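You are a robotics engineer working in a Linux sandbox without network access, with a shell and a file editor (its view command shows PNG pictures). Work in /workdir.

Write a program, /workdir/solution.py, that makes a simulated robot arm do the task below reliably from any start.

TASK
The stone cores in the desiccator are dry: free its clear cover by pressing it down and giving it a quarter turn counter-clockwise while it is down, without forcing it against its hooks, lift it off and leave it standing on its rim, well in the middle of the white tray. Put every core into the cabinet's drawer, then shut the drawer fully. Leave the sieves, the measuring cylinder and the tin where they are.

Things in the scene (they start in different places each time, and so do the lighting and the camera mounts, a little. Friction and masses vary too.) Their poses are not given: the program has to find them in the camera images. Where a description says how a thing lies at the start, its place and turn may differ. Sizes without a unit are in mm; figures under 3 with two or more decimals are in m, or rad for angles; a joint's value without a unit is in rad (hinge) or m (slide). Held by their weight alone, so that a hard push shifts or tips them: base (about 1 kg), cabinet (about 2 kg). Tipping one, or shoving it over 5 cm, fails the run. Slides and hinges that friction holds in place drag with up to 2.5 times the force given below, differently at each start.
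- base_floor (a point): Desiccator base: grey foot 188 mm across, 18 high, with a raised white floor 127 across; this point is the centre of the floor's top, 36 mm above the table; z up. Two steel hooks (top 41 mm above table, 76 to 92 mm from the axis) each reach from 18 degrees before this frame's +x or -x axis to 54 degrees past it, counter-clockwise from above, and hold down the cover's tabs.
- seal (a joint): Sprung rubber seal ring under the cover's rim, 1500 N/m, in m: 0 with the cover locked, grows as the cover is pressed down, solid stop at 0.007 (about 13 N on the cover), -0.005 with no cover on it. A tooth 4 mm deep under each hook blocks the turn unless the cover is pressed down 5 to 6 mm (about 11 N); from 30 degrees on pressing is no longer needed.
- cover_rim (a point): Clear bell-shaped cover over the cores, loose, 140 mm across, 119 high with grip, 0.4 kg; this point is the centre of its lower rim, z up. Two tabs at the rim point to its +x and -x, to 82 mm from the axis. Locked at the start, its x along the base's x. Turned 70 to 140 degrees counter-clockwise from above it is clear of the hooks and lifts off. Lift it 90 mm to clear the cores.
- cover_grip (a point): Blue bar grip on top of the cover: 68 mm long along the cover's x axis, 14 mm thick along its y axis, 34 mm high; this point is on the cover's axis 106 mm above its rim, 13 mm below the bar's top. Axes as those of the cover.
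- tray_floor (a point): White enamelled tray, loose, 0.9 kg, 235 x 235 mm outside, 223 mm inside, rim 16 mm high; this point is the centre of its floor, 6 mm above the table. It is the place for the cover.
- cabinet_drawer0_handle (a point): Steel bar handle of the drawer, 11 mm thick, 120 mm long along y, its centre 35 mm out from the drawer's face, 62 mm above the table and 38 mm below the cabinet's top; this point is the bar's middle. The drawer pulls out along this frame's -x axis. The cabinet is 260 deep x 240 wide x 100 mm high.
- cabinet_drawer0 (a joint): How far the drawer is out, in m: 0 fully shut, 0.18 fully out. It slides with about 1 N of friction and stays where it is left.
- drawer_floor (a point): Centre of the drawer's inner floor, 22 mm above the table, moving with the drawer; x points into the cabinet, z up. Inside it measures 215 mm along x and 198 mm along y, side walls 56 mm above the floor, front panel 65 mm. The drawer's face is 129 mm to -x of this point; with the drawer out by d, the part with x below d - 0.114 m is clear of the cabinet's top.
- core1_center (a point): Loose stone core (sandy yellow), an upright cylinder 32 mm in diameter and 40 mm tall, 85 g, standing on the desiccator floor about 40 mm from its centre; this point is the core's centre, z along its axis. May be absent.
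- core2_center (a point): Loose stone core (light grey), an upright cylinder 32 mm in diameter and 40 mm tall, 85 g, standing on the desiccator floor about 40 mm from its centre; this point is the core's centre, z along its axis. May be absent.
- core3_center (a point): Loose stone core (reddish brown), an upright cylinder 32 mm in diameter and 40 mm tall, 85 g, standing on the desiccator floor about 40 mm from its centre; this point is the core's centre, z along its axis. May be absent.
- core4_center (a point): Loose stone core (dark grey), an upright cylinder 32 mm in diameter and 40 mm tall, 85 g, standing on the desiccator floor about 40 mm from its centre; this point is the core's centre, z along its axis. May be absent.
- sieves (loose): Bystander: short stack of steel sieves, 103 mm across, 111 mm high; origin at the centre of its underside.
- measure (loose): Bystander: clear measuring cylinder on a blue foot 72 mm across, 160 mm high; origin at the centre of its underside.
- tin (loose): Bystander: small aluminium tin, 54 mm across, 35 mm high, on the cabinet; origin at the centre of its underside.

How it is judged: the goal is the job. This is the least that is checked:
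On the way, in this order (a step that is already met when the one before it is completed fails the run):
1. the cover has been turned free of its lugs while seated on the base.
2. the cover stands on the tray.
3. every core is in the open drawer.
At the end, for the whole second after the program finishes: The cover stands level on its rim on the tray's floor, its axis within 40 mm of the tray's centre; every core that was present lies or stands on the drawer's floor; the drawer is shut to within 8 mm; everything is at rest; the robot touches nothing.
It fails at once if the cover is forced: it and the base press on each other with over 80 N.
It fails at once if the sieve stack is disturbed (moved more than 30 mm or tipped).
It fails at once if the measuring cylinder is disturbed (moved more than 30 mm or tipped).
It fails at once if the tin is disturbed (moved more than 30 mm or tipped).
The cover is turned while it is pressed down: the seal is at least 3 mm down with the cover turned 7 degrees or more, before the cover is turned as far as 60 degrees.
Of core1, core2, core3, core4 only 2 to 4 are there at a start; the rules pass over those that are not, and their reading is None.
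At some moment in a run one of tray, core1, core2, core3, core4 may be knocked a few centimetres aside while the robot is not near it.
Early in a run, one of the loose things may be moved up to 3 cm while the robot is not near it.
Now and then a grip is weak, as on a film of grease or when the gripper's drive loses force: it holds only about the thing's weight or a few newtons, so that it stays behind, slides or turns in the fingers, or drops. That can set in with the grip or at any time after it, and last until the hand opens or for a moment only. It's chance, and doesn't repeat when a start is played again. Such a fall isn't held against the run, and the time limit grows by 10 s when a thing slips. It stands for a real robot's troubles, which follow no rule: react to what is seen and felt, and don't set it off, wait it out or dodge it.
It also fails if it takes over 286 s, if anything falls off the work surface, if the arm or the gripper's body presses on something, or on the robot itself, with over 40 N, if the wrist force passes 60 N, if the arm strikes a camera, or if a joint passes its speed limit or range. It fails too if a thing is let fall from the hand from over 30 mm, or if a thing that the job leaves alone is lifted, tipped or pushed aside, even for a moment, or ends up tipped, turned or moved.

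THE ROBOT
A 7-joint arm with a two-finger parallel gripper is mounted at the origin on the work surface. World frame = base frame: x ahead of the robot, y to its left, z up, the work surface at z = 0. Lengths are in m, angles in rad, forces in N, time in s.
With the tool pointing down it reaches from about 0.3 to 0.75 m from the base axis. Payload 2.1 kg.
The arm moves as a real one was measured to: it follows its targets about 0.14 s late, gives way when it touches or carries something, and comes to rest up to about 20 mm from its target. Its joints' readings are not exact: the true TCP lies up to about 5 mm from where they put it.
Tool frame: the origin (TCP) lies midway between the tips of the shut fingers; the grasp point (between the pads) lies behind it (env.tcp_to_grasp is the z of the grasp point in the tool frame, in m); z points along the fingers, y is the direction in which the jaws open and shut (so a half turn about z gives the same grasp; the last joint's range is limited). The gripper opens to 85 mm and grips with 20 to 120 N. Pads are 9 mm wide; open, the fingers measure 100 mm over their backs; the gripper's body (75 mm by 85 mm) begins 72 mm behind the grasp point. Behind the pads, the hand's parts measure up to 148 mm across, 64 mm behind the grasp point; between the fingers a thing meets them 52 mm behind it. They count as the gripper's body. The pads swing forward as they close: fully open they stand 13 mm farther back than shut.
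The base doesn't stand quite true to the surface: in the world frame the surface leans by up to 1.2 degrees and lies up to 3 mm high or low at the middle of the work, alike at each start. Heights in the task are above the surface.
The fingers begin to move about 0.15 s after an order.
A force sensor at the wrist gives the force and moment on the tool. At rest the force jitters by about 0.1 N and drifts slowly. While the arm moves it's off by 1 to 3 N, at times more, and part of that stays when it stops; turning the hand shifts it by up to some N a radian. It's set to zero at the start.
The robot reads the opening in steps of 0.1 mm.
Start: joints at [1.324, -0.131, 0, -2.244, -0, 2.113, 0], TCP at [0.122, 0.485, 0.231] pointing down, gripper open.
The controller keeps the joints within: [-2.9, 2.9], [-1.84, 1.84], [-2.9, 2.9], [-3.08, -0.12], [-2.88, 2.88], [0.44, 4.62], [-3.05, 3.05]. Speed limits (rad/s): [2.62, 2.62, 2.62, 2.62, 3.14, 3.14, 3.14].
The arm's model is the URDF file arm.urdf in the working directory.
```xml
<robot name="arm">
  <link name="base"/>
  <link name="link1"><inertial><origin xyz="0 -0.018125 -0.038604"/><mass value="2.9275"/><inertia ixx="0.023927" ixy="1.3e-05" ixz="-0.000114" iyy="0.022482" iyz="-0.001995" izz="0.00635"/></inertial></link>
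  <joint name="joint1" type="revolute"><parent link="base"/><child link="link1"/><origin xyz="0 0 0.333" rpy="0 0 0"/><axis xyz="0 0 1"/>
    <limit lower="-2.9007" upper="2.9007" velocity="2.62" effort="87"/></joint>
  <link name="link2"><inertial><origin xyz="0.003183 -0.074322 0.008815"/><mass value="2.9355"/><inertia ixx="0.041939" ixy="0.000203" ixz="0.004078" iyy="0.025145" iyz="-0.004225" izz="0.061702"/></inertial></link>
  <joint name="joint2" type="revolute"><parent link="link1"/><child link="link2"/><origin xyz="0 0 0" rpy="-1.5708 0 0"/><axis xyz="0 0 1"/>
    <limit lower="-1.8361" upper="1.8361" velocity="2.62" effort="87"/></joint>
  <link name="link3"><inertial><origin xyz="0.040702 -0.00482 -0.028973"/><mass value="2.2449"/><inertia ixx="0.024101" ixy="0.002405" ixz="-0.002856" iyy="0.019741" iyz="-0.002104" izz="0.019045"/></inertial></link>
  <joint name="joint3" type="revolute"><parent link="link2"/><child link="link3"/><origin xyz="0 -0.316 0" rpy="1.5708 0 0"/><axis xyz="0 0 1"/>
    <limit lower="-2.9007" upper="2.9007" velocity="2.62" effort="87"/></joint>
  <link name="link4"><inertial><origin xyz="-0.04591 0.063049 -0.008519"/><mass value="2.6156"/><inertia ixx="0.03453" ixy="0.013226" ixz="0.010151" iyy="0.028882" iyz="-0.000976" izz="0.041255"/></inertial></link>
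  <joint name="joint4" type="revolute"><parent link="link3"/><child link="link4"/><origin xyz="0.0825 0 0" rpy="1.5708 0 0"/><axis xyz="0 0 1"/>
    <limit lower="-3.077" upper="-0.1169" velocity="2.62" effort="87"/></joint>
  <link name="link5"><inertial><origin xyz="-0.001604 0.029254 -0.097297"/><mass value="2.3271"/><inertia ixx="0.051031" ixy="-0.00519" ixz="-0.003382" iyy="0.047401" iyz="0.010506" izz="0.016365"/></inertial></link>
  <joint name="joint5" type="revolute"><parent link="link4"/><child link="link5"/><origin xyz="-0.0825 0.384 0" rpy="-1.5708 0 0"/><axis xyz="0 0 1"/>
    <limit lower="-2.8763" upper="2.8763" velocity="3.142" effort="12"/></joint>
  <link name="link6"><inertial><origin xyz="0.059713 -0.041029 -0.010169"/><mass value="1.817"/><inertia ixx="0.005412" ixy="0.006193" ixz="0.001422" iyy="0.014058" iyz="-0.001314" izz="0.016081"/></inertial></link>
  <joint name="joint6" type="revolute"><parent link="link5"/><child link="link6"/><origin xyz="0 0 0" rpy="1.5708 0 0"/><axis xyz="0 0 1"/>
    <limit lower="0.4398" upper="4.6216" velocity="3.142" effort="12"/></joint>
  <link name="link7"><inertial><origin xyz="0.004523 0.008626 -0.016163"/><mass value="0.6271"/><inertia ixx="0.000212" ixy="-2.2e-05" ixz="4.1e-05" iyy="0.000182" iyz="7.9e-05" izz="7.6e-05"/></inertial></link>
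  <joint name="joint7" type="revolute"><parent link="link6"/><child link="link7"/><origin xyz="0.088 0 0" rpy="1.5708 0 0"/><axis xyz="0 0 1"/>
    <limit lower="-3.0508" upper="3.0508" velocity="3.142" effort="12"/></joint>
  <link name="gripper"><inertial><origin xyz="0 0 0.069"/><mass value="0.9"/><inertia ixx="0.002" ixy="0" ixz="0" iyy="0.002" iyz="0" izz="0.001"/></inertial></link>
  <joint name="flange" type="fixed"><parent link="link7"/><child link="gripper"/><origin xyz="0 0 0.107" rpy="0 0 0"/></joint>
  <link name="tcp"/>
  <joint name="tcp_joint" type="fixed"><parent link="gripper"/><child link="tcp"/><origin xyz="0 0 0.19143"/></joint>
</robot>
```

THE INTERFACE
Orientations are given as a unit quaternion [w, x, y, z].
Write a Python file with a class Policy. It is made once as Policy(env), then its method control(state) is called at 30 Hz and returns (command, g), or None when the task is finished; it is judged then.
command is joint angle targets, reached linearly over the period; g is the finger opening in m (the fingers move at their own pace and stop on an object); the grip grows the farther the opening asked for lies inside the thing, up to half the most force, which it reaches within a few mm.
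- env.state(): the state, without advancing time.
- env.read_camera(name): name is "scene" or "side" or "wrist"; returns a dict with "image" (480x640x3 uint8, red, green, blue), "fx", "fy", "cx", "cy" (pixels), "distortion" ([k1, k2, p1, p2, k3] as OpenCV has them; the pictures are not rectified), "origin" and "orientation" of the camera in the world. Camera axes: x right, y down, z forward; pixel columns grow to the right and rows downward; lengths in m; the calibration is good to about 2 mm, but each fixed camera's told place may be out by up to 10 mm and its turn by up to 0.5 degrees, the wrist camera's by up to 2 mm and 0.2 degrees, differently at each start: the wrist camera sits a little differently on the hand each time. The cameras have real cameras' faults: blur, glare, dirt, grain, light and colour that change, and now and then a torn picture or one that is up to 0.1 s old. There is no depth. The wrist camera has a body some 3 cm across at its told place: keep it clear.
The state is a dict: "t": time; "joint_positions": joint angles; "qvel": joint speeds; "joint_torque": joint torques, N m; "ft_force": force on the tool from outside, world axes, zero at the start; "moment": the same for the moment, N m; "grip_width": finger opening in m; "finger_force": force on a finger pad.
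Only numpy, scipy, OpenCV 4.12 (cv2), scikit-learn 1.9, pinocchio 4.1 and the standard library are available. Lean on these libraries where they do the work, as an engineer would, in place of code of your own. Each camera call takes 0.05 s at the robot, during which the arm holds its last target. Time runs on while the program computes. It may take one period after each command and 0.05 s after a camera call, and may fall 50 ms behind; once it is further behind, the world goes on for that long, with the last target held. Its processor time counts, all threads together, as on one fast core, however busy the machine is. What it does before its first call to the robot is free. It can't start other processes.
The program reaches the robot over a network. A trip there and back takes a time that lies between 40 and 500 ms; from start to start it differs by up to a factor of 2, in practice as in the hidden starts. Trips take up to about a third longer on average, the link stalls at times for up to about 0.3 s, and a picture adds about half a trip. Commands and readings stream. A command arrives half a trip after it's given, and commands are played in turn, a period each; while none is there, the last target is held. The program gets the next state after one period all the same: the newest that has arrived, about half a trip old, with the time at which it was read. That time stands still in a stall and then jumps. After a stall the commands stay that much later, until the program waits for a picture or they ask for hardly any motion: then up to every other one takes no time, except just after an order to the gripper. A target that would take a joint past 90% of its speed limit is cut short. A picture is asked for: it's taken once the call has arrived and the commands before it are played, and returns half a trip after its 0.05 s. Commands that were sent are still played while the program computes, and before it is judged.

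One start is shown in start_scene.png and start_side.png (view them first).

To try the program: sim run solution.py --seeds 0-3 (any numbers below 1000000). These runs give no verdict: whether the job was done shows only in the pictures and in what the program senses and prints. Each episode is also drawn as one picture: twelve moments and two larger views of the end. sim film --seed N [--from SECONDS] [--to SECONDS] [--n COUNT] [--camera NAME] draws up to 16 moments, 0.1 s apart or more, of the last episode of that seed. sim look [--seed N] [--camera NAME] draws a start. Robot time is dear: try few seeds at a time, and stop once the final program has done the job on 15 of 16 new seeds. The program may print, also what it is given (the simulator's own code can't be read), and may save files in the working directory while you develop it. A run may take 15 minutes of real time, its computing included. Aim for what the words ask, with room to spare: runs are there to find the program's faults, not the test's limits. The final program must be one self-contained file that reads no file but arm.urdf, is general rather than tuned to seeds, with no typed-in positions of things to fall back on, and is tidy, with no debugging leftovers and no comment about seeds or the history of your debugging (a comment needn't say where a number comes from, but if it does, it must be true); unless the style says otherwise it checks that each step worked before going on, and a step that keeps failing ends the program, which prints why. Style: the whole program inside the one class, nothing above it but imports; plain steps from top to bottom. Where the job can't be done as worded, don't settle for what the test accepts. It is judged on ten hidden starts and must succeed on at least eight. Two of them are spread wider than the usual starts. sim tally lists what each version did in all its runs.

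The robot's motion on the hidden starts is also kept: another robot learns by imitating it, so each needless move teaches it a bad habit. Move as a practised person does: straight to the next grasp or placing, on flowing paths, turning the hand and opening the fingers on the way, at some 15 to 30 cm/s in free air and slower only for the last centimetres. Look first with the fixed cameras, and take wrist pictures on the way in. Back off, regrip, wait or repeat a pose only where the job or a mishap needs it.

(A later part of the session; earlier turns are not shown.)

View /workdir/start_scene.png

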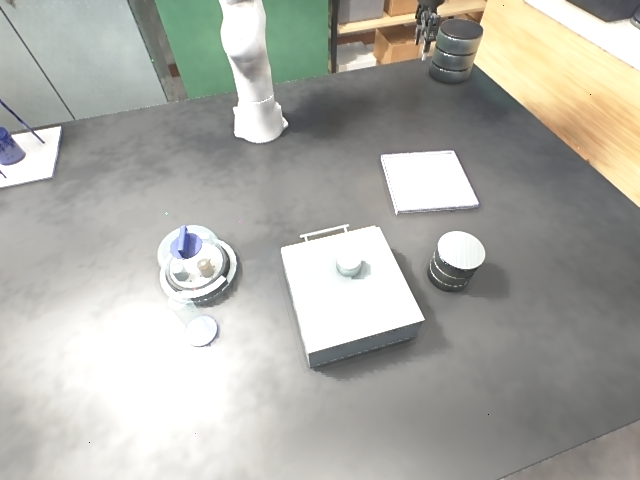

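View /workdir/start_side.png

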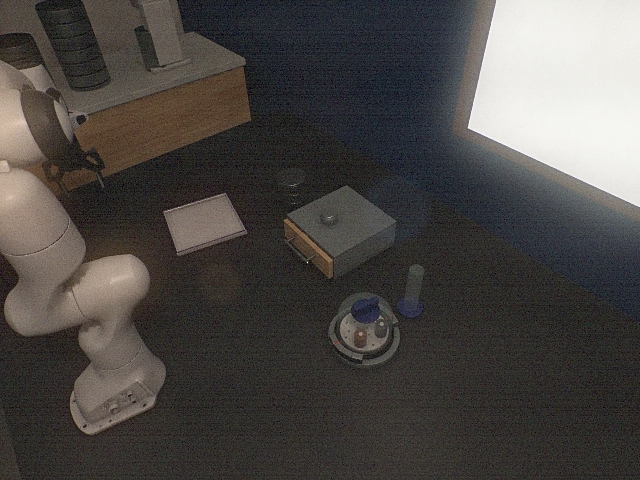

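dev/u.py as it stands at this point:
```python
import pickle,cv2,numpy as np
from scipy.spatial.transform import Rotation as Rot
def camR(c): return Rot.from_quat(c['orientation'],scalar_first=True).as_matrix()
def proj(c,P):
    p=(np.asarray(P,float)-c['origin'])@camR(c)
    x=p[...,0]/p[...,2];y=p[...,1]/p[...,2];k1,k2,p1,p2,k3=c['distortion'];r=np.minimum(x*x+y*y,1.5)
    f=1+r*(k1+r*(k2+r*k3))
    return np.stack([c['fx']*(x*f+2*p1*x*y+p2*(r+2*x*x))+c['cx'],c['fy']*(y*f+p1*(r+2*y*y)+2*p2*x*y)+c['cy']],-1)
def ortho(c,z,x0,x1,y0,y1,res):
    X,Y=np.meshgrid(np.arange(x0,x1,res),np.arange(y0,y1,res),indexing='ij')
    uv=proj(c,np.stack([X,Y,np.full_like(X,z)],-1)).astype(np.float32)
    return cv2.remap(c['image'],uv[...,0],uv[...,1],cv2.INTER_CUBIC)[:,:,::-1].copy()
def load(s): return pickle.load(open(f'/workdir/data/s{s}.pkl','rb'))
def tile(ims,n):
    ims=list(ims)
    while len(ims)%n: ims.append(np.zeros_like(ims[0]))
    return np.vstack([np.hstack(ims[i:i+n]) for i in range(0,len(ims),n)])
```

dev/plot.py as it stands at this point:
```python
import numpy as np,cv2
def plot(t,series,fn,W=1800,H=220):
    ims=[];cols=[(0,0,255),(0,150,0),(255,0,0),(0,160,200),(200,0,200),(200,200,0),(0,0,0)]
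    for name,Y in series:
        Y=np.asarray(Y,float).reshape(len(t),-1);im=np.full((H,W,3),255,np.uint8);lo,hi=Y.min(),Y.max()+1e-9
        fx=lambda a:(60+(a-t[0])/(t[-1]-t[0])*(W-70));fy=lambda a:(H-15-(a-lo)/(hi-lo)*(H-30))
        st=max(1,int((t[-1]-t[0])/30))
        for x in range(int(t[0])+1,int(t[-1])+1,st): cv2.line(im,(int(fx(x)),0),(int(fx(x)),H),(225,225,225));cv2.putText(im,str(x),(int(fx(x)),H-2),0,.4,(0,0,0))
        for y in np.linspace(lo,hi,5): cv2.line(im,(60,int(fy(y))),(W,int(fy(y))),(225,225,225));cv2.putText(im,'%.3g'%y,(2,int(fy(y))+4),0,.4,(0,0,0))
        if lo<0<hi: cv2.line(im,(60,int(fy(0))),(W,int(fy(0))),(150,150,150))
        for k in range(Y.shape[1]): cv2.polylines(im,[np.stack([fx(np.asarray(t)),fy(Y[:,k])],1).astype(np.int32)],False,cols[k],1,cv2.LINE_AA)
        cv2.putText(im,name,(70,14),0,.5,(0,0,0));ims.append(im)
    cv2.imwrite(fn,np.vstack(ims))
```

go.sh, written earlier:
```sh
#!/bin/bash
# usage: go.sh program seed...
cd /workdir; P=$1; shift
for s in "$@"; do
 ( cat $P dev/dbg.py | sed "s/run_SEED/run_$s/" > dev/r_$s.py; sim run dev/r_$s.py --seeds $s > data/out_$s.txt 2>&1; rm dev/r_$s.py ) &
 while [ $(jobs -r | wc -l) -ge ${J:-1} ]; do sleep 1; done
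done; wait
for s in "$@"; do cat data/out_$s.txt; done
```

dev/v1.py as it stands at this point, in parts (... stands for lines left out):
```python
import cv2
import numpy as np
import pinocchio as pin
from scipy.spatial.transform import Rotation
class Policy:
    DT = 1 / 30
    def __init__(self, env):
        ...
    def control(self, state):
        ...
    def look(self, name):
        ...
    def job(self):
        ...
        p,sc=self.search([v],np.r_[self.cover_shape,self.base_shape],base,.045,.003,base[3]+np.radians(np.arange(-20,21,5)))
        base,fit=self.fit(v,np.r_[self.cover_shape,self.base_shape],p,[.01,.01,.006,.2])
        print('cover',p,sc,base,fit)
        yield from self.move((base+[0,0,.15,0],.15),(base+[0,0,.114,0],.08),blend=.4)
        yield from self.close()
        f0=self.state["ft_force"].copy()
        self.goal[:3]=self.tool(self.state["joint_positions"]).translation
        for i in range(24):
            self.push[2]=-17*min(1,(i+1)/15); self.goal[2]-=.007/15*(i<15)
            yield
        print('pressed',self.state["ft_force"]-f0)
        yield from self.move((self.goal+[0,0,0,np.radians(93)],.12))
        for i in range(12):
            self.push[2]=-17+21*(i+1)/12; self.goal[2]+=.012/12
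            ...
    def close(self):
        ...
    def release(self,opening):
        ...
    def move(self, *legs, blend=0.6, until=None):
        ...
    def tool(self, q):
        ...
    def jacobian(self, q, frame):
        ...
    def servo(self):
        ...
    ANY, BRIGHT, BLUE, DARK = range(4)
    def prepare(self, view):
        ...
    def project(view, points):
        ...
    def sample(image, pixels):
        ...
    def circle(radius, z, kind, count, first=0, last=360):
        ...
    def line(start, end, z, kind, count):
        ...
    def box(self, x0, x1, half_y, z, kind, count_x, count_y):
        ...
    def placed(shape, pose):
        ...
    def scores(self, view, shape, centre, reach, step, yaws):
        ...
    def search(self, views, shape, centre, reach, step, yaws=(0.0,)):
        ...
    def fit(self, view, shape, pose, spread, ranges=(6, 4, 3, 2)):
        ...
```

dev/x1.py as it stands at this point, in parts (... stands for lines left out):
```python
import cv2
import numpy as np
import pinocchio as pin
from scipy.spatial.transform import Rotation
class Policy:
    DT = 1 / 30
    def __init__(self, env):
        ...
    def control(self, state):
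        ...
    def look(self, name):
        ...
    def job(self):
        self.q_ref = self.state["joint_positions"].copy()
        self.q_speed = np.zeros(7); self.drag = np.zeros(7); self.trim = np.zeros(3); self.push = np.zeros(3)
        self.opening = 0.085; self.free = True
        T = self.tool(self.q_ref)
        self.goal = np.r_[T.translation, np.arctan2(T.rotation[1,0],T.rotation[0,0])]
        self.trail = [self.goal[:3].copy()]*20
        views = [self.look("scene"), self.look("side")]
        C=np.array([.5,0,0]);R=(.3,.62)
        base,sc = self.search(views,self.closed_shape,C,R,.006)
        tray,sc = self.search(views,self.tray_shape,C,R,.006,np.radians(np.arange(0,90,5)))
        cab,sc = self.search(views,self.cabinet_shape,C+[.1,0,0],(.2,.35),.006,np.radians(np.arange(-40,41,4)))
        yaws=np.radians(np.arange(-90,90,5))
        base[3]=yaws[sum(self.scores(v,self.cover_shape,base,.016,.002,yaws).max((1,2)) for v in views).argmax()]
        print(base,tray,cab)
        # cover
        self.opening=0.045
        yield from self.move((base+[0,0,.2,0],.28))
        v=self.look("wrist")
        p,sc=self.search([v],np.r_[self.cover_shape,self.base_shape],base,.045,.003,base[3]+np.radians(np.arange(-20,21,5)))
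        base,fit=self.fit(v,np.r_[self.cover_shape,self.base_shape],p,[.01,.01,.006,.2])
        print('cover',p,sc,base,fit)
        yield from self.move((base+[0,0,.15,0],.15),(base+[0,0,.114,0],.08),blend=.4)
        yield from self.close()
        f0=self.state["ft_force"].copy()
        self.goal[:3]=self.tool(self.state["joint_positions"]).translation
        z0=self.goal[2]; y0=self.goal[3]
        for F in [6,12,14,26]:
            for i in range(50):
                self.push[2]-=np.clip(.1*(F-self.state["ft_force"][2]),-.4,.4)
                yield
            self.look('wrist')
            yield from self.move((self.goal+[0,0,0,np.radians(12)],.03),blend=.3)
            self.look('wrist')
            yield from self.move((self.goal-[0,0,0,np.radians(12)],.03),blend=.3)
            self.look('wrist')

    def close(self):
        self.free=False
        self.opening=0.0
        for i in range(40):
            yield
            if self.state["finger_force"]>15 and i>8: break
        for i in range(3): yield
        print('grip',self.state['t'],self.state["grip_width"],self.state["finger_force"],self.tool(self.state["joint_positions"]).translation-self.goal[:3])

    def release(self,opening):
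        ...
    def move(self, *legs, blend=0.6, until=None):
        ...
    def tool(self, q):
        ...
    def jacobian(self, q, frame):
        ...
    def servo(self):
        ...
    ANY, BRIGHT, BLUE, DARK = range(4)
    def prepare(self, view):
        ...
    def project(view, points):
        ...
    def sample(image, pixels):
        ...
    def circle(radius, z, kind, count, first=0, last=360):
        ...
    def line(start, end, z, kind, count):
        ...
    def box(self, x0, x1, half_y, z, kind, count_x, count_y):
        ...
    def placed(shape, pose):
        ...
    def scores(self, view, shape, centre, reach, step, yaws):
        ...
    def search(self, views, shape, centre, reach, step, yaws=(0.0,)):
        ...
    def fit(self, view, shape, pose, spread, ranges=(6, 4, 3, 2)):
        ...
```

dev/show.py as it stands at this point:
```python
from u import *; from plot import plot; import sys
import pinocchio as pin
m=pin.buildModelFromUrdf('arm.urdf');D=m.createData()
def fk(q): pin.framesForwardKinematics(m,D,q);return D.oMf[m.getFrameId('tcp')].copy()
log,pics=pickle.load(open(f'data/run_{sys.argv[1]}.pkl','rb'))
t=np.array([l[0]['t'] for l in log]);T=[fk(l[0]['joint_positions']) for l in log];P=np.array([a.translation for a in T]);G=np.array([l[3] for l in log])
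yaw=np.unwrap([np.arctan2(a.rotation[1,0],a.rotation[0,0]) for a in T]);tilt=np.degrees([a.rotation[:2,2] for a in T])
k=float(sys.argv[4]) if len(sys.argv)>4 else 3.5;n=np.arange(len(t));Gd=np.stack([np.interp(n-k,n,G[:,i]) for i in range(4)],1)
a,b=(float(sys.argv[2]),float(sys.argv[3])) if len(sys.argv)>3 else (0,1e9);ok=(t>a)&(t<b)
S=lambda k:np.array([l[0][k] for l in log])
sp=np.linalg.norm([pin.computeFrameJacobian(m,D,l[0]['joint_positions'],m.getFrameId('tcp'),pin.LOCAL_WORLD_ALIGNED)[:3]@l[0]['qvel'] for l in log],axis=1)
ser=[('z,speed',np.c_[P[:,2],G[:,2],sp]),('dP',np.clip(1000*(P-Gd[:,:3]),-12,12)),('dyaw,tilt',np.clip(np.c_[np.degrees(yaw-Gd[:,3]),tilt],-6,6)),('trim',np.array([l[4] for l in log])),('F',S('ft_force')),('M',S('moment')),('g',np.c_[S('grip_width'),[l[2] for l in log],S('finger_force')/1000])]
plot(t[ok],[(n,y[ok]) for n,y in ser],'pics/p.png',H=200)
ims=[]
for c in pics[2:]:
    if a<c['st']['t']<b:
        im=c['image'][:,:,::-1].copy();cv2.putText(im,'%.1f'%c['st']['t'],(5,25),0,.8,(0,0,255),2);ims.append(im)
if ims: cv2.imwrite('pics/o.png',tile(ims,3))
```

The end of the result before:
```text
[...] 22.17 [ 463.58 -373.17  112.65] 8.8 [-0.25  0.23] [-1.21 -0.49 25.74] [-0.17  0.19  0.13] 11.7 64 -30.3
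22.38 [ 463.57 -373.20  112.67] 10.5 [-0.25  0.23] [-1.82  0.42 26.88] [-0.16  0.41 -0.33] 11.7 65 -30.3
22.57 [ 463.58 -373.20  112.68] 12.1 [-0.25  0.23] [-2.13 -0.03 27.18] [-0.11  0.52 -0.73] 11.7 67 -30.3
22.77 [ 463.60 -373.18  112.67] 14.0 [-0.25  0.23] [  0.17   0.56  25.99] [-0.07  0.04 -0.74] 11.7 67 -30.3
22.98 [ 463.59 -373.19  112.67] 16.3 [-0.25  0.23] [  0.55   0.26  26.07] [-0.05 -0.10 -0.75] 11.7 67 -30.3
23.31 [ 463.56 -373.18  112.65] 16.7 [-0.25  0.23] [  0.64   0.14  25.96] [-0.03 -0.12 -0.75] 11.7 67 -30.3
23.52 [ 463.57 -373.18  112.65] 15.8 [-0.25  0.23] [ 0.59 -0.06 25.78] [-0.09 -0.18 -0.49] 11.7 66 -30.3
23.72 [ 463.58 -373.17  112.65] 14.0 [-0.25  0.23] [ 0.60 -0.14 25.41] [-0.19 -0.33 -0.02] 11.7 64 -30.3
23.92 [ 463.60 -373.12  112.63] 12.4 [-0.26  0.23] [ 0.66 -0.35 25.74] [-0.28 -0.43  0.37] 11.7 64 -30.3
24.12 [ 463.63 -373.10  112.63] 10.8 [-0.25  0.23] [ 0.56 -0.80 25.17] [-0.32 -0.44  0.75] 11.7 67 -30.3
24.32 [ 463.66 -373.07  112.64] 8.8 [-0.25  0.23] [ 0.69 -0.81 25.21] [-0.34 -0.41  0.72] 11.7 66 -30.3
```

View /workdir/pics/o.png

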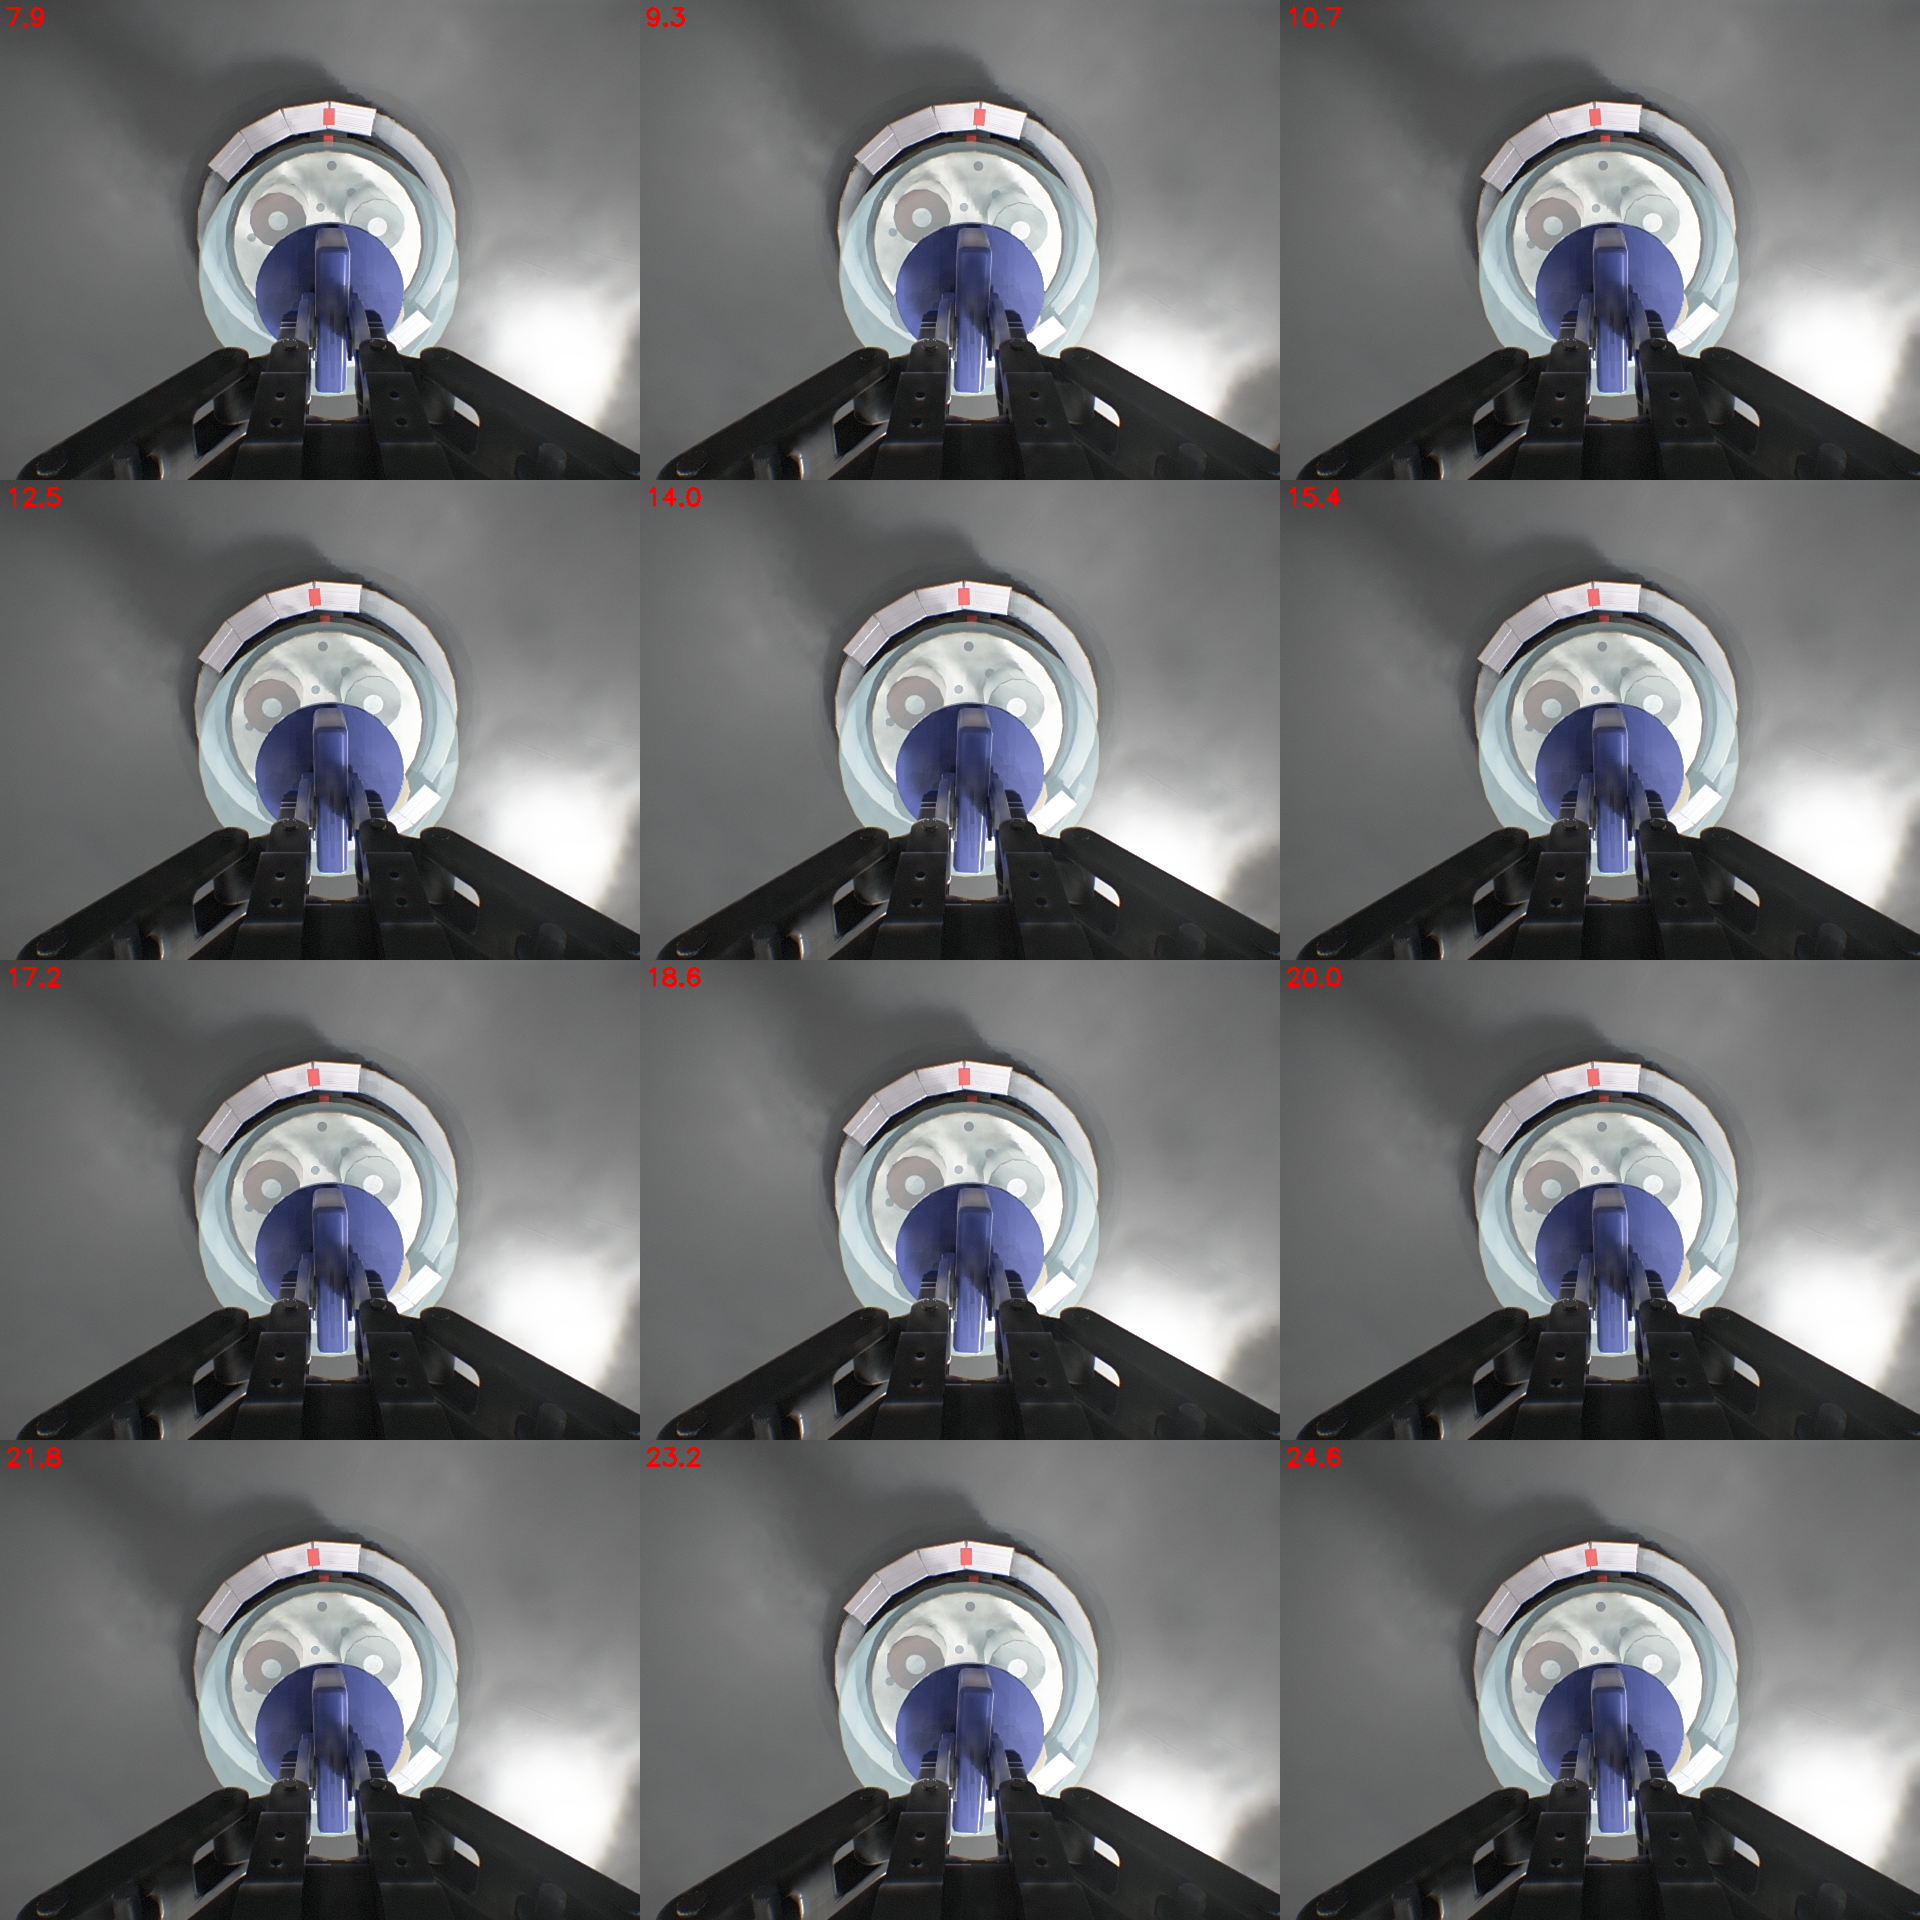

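```bash
cd /workdir; python - <<'E'
s=open('dev/v1.py').read()
a=s.index("        for i in range(24):");b=s.index("    def close(self)")
s=s[:a]+'''        z0=self.goal[2]; y0=self.goal[3]
        def press(F,n):
            for i in range(n):
                self.push[2]-=np.clip(.15*(F-self.state["ft_force"][2]),-.8,.8)
                yield
        yield from press(6,25)
        yield from self.move((self.goal+[0,0,0,np.radians(12)],.03),blend=.2)
        self.look('wrist')
        yield from self.move((self.goal-[0,0,0,np.radians(8)],.06),blend=.2)
        yield from press(11.3,35)
        self.look('wrist')
        yield from self.move((self.goal+[0,0,0,np.radians(40)],.36),blend=.1)
        for i in range(8): yield
        self.look('wrist')

'''+s[b:]
open('dev/x1.py','w').write(s)
E
time J=3 dev/go.sh dev/x1.py 3 0 1 2 4 5 | grep -v drawn
cat > dev/x1show.py <<'E'
from u import *; from plot import plot; import sys
import pinocchio as pin
m=pin.buildModelFromUrdf('arm.urdf');D=m.createData()
def fk(q): pin.framesForwardKinematics(m,D,q);return D.oMf[m.getFrameId('tcp')].copy()
ims=[];pl=[]
for s in sys.argv[1:]:
    log,pics=pickle.load(open(f'data/run_{s}.pkl','rb'))
    t0=[l[0]['t'] for l in log if l[0]['finger_force']>20][0]
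    log=[l for l in log if l[0]['t']>t0];S=lambda k:np.array([l[0][k] for l in log])
    z=np.array([fk(q).translation[2] for q in S('joint_positions')])
    plot(S('t'),[(s+' Mz, Fz/20, dz/10, w/3',np.c_[-S('moment')[:,2],S('ft_force')[:,2]/20,(z[0]-z)*100,-S('qvel')[:,6]/3])],'pics/p.png',H=300);pl.append(cv2.imread('pics/p.png'))
    ims+=[c['image'][80:380,170:490,::-1] for c in pics[3:6]]
cv2.imwrite('pics/p.png',np.vstack(pl));cv2.imwrite('pics/o.png',tile(ims,6))
E
python dev/x1show.py 3 0 1 2 4 5
```

View /workdir/pics/o.png

View /workdir/pics/p.png

```text
seed 3: ran (12.13 s, 0.07 s of it while the program computed)
  peaks (forces smoothed over 0.04 s; joint_speed as a share of its limit): {'wrist_N': 12.31, 'joint_speed': 0.83}
  printed:
    [ 0.464  -0.378   0.      0.0873] [0.374  0.252  0.     1.3963] [0.57  0.072 0.    0.   ]
    cover [ 0.461  -0.375   0.      0.0873] 0.6478065 [ 0.4611 -0.3745  0.0073  0.105 ] 0.4365079365079365
    grip 6.0083 0.011658 61.555961909189136 [ 0.0023 -0.0003 -0.0008]
1 run
seed 0: ran (10.0 s, 0.12 s of it while the program computed)
  peaks (forces smoothed over 0.04 s; joint_speed as a share of its limit): {'wrist_N': 12.15, 'joint_speed': 0.82}
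  printed:
    [ 0.464   0.414   0.     -0.6109] [ 0.392  -0.306   0.      0.2618] [ 0.564  -0.012   0.      0.0698]
    cover [ 0.473   0.408   0.     -0.6109] 0.47265202 [ 0.4748  0.4063 -0.0091 -0.5413] 0.48412698412698413
    grip 4.0417 0.012060000000000001 59.52481543319209 [ 0.001  -0.0004 -0.0007]
1 run
seed 1: ran (11.99 s, 0.2 s of it while the program computed)
  peaks (forces smoothed over 0.04 s; joint_speed as a share of its limit): {'wrist_N': 11.53, 'joint_speed': 0.83}
  printed:
    [ 0.548  -0.27    0.      0.5236] [0.47   0.318  0.     1.4835] [0.606 0.06  0.    0.   ]
    cover [ 0.548  -0.264   0.      0.5236] 0.6554674 [ 0.5495 -0.264   0.0001  0.5278] 0.5873015873015873
    grip 5.95 0.012060000000000001 59.308165233410364 [ 0.0007 -0.0008 -0.0011]
1 run
seed 2: ran (10.06 s, 0.11 s of it while the program computed)
  peaks (forces smoothed over 0.04 s; joint_speed as a share of its limit): {'wrist_N': 12.02, 'joint_speed': 0.82}
  printed:
    [ 0.488   0.408   0.     -0.4363] [ 0.41   -0.408   0.      0.7854] [0.666 0.042 0.    0.   ]
    cover [ 0.479   0.402   0.     -0.1745] 0.5546392 [ 0.4799  0.402  -0.0052 -0.299 ] 0.40476190476190477
    grip 4.1 0.012864 54.33403707707839 [ 0.0009  0.001  -0.0009]
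1 run
seed 4: ran (10.1 s, 0.12 s of it while the program computed)
  peaks (forces smoothed over 0.04 s; joint_speed as a share of its limit): {'wrist_N': 12.43, 'joint_speed': 0.82}
  printed:
    [ 0.458   0.462   0.     -0.6109] [ 0.47   -0.252   0.      1.0472] [ 0.624 -0.024  0.     0.   ]
    cover [ 0.467   0.465   0.     -0.5236] 0.6483161 [ 0.4678  0.4649 -0.0058 -0.5482] 0.5
    grip 3.9667 0.011792 60.90327985058607 [ 0.0017 -0.0002 -0.0005]
1 run
seed 5: ran (11.82 s, 0.17 s of it while the program computed)
  peaks (forces smoothed over 0.04 s; joint_speed as a share of its limit): {'wrist_N': 12.29, 'joint_speed': 0.83}
  printed:
    [ 0.38   -0.3     0.     -0.2618] [0.464  0.42   0.     0.6981] [ 0.612 -0.018  0.     0.   ]
    cover [ 0.38   -0.294   0.     -0.2618] 0.6836738 [ 0.3818 -0.2944  0.0017 -0.2308] 0.5396825396825397
    grip 5.8083 0.012060000000000001 59.52684428604422 [ 0.0024 -0.0027 -0.0008]
1 run

real	0m51.913s
user	0m0.543s
sys	0m0.192s
```

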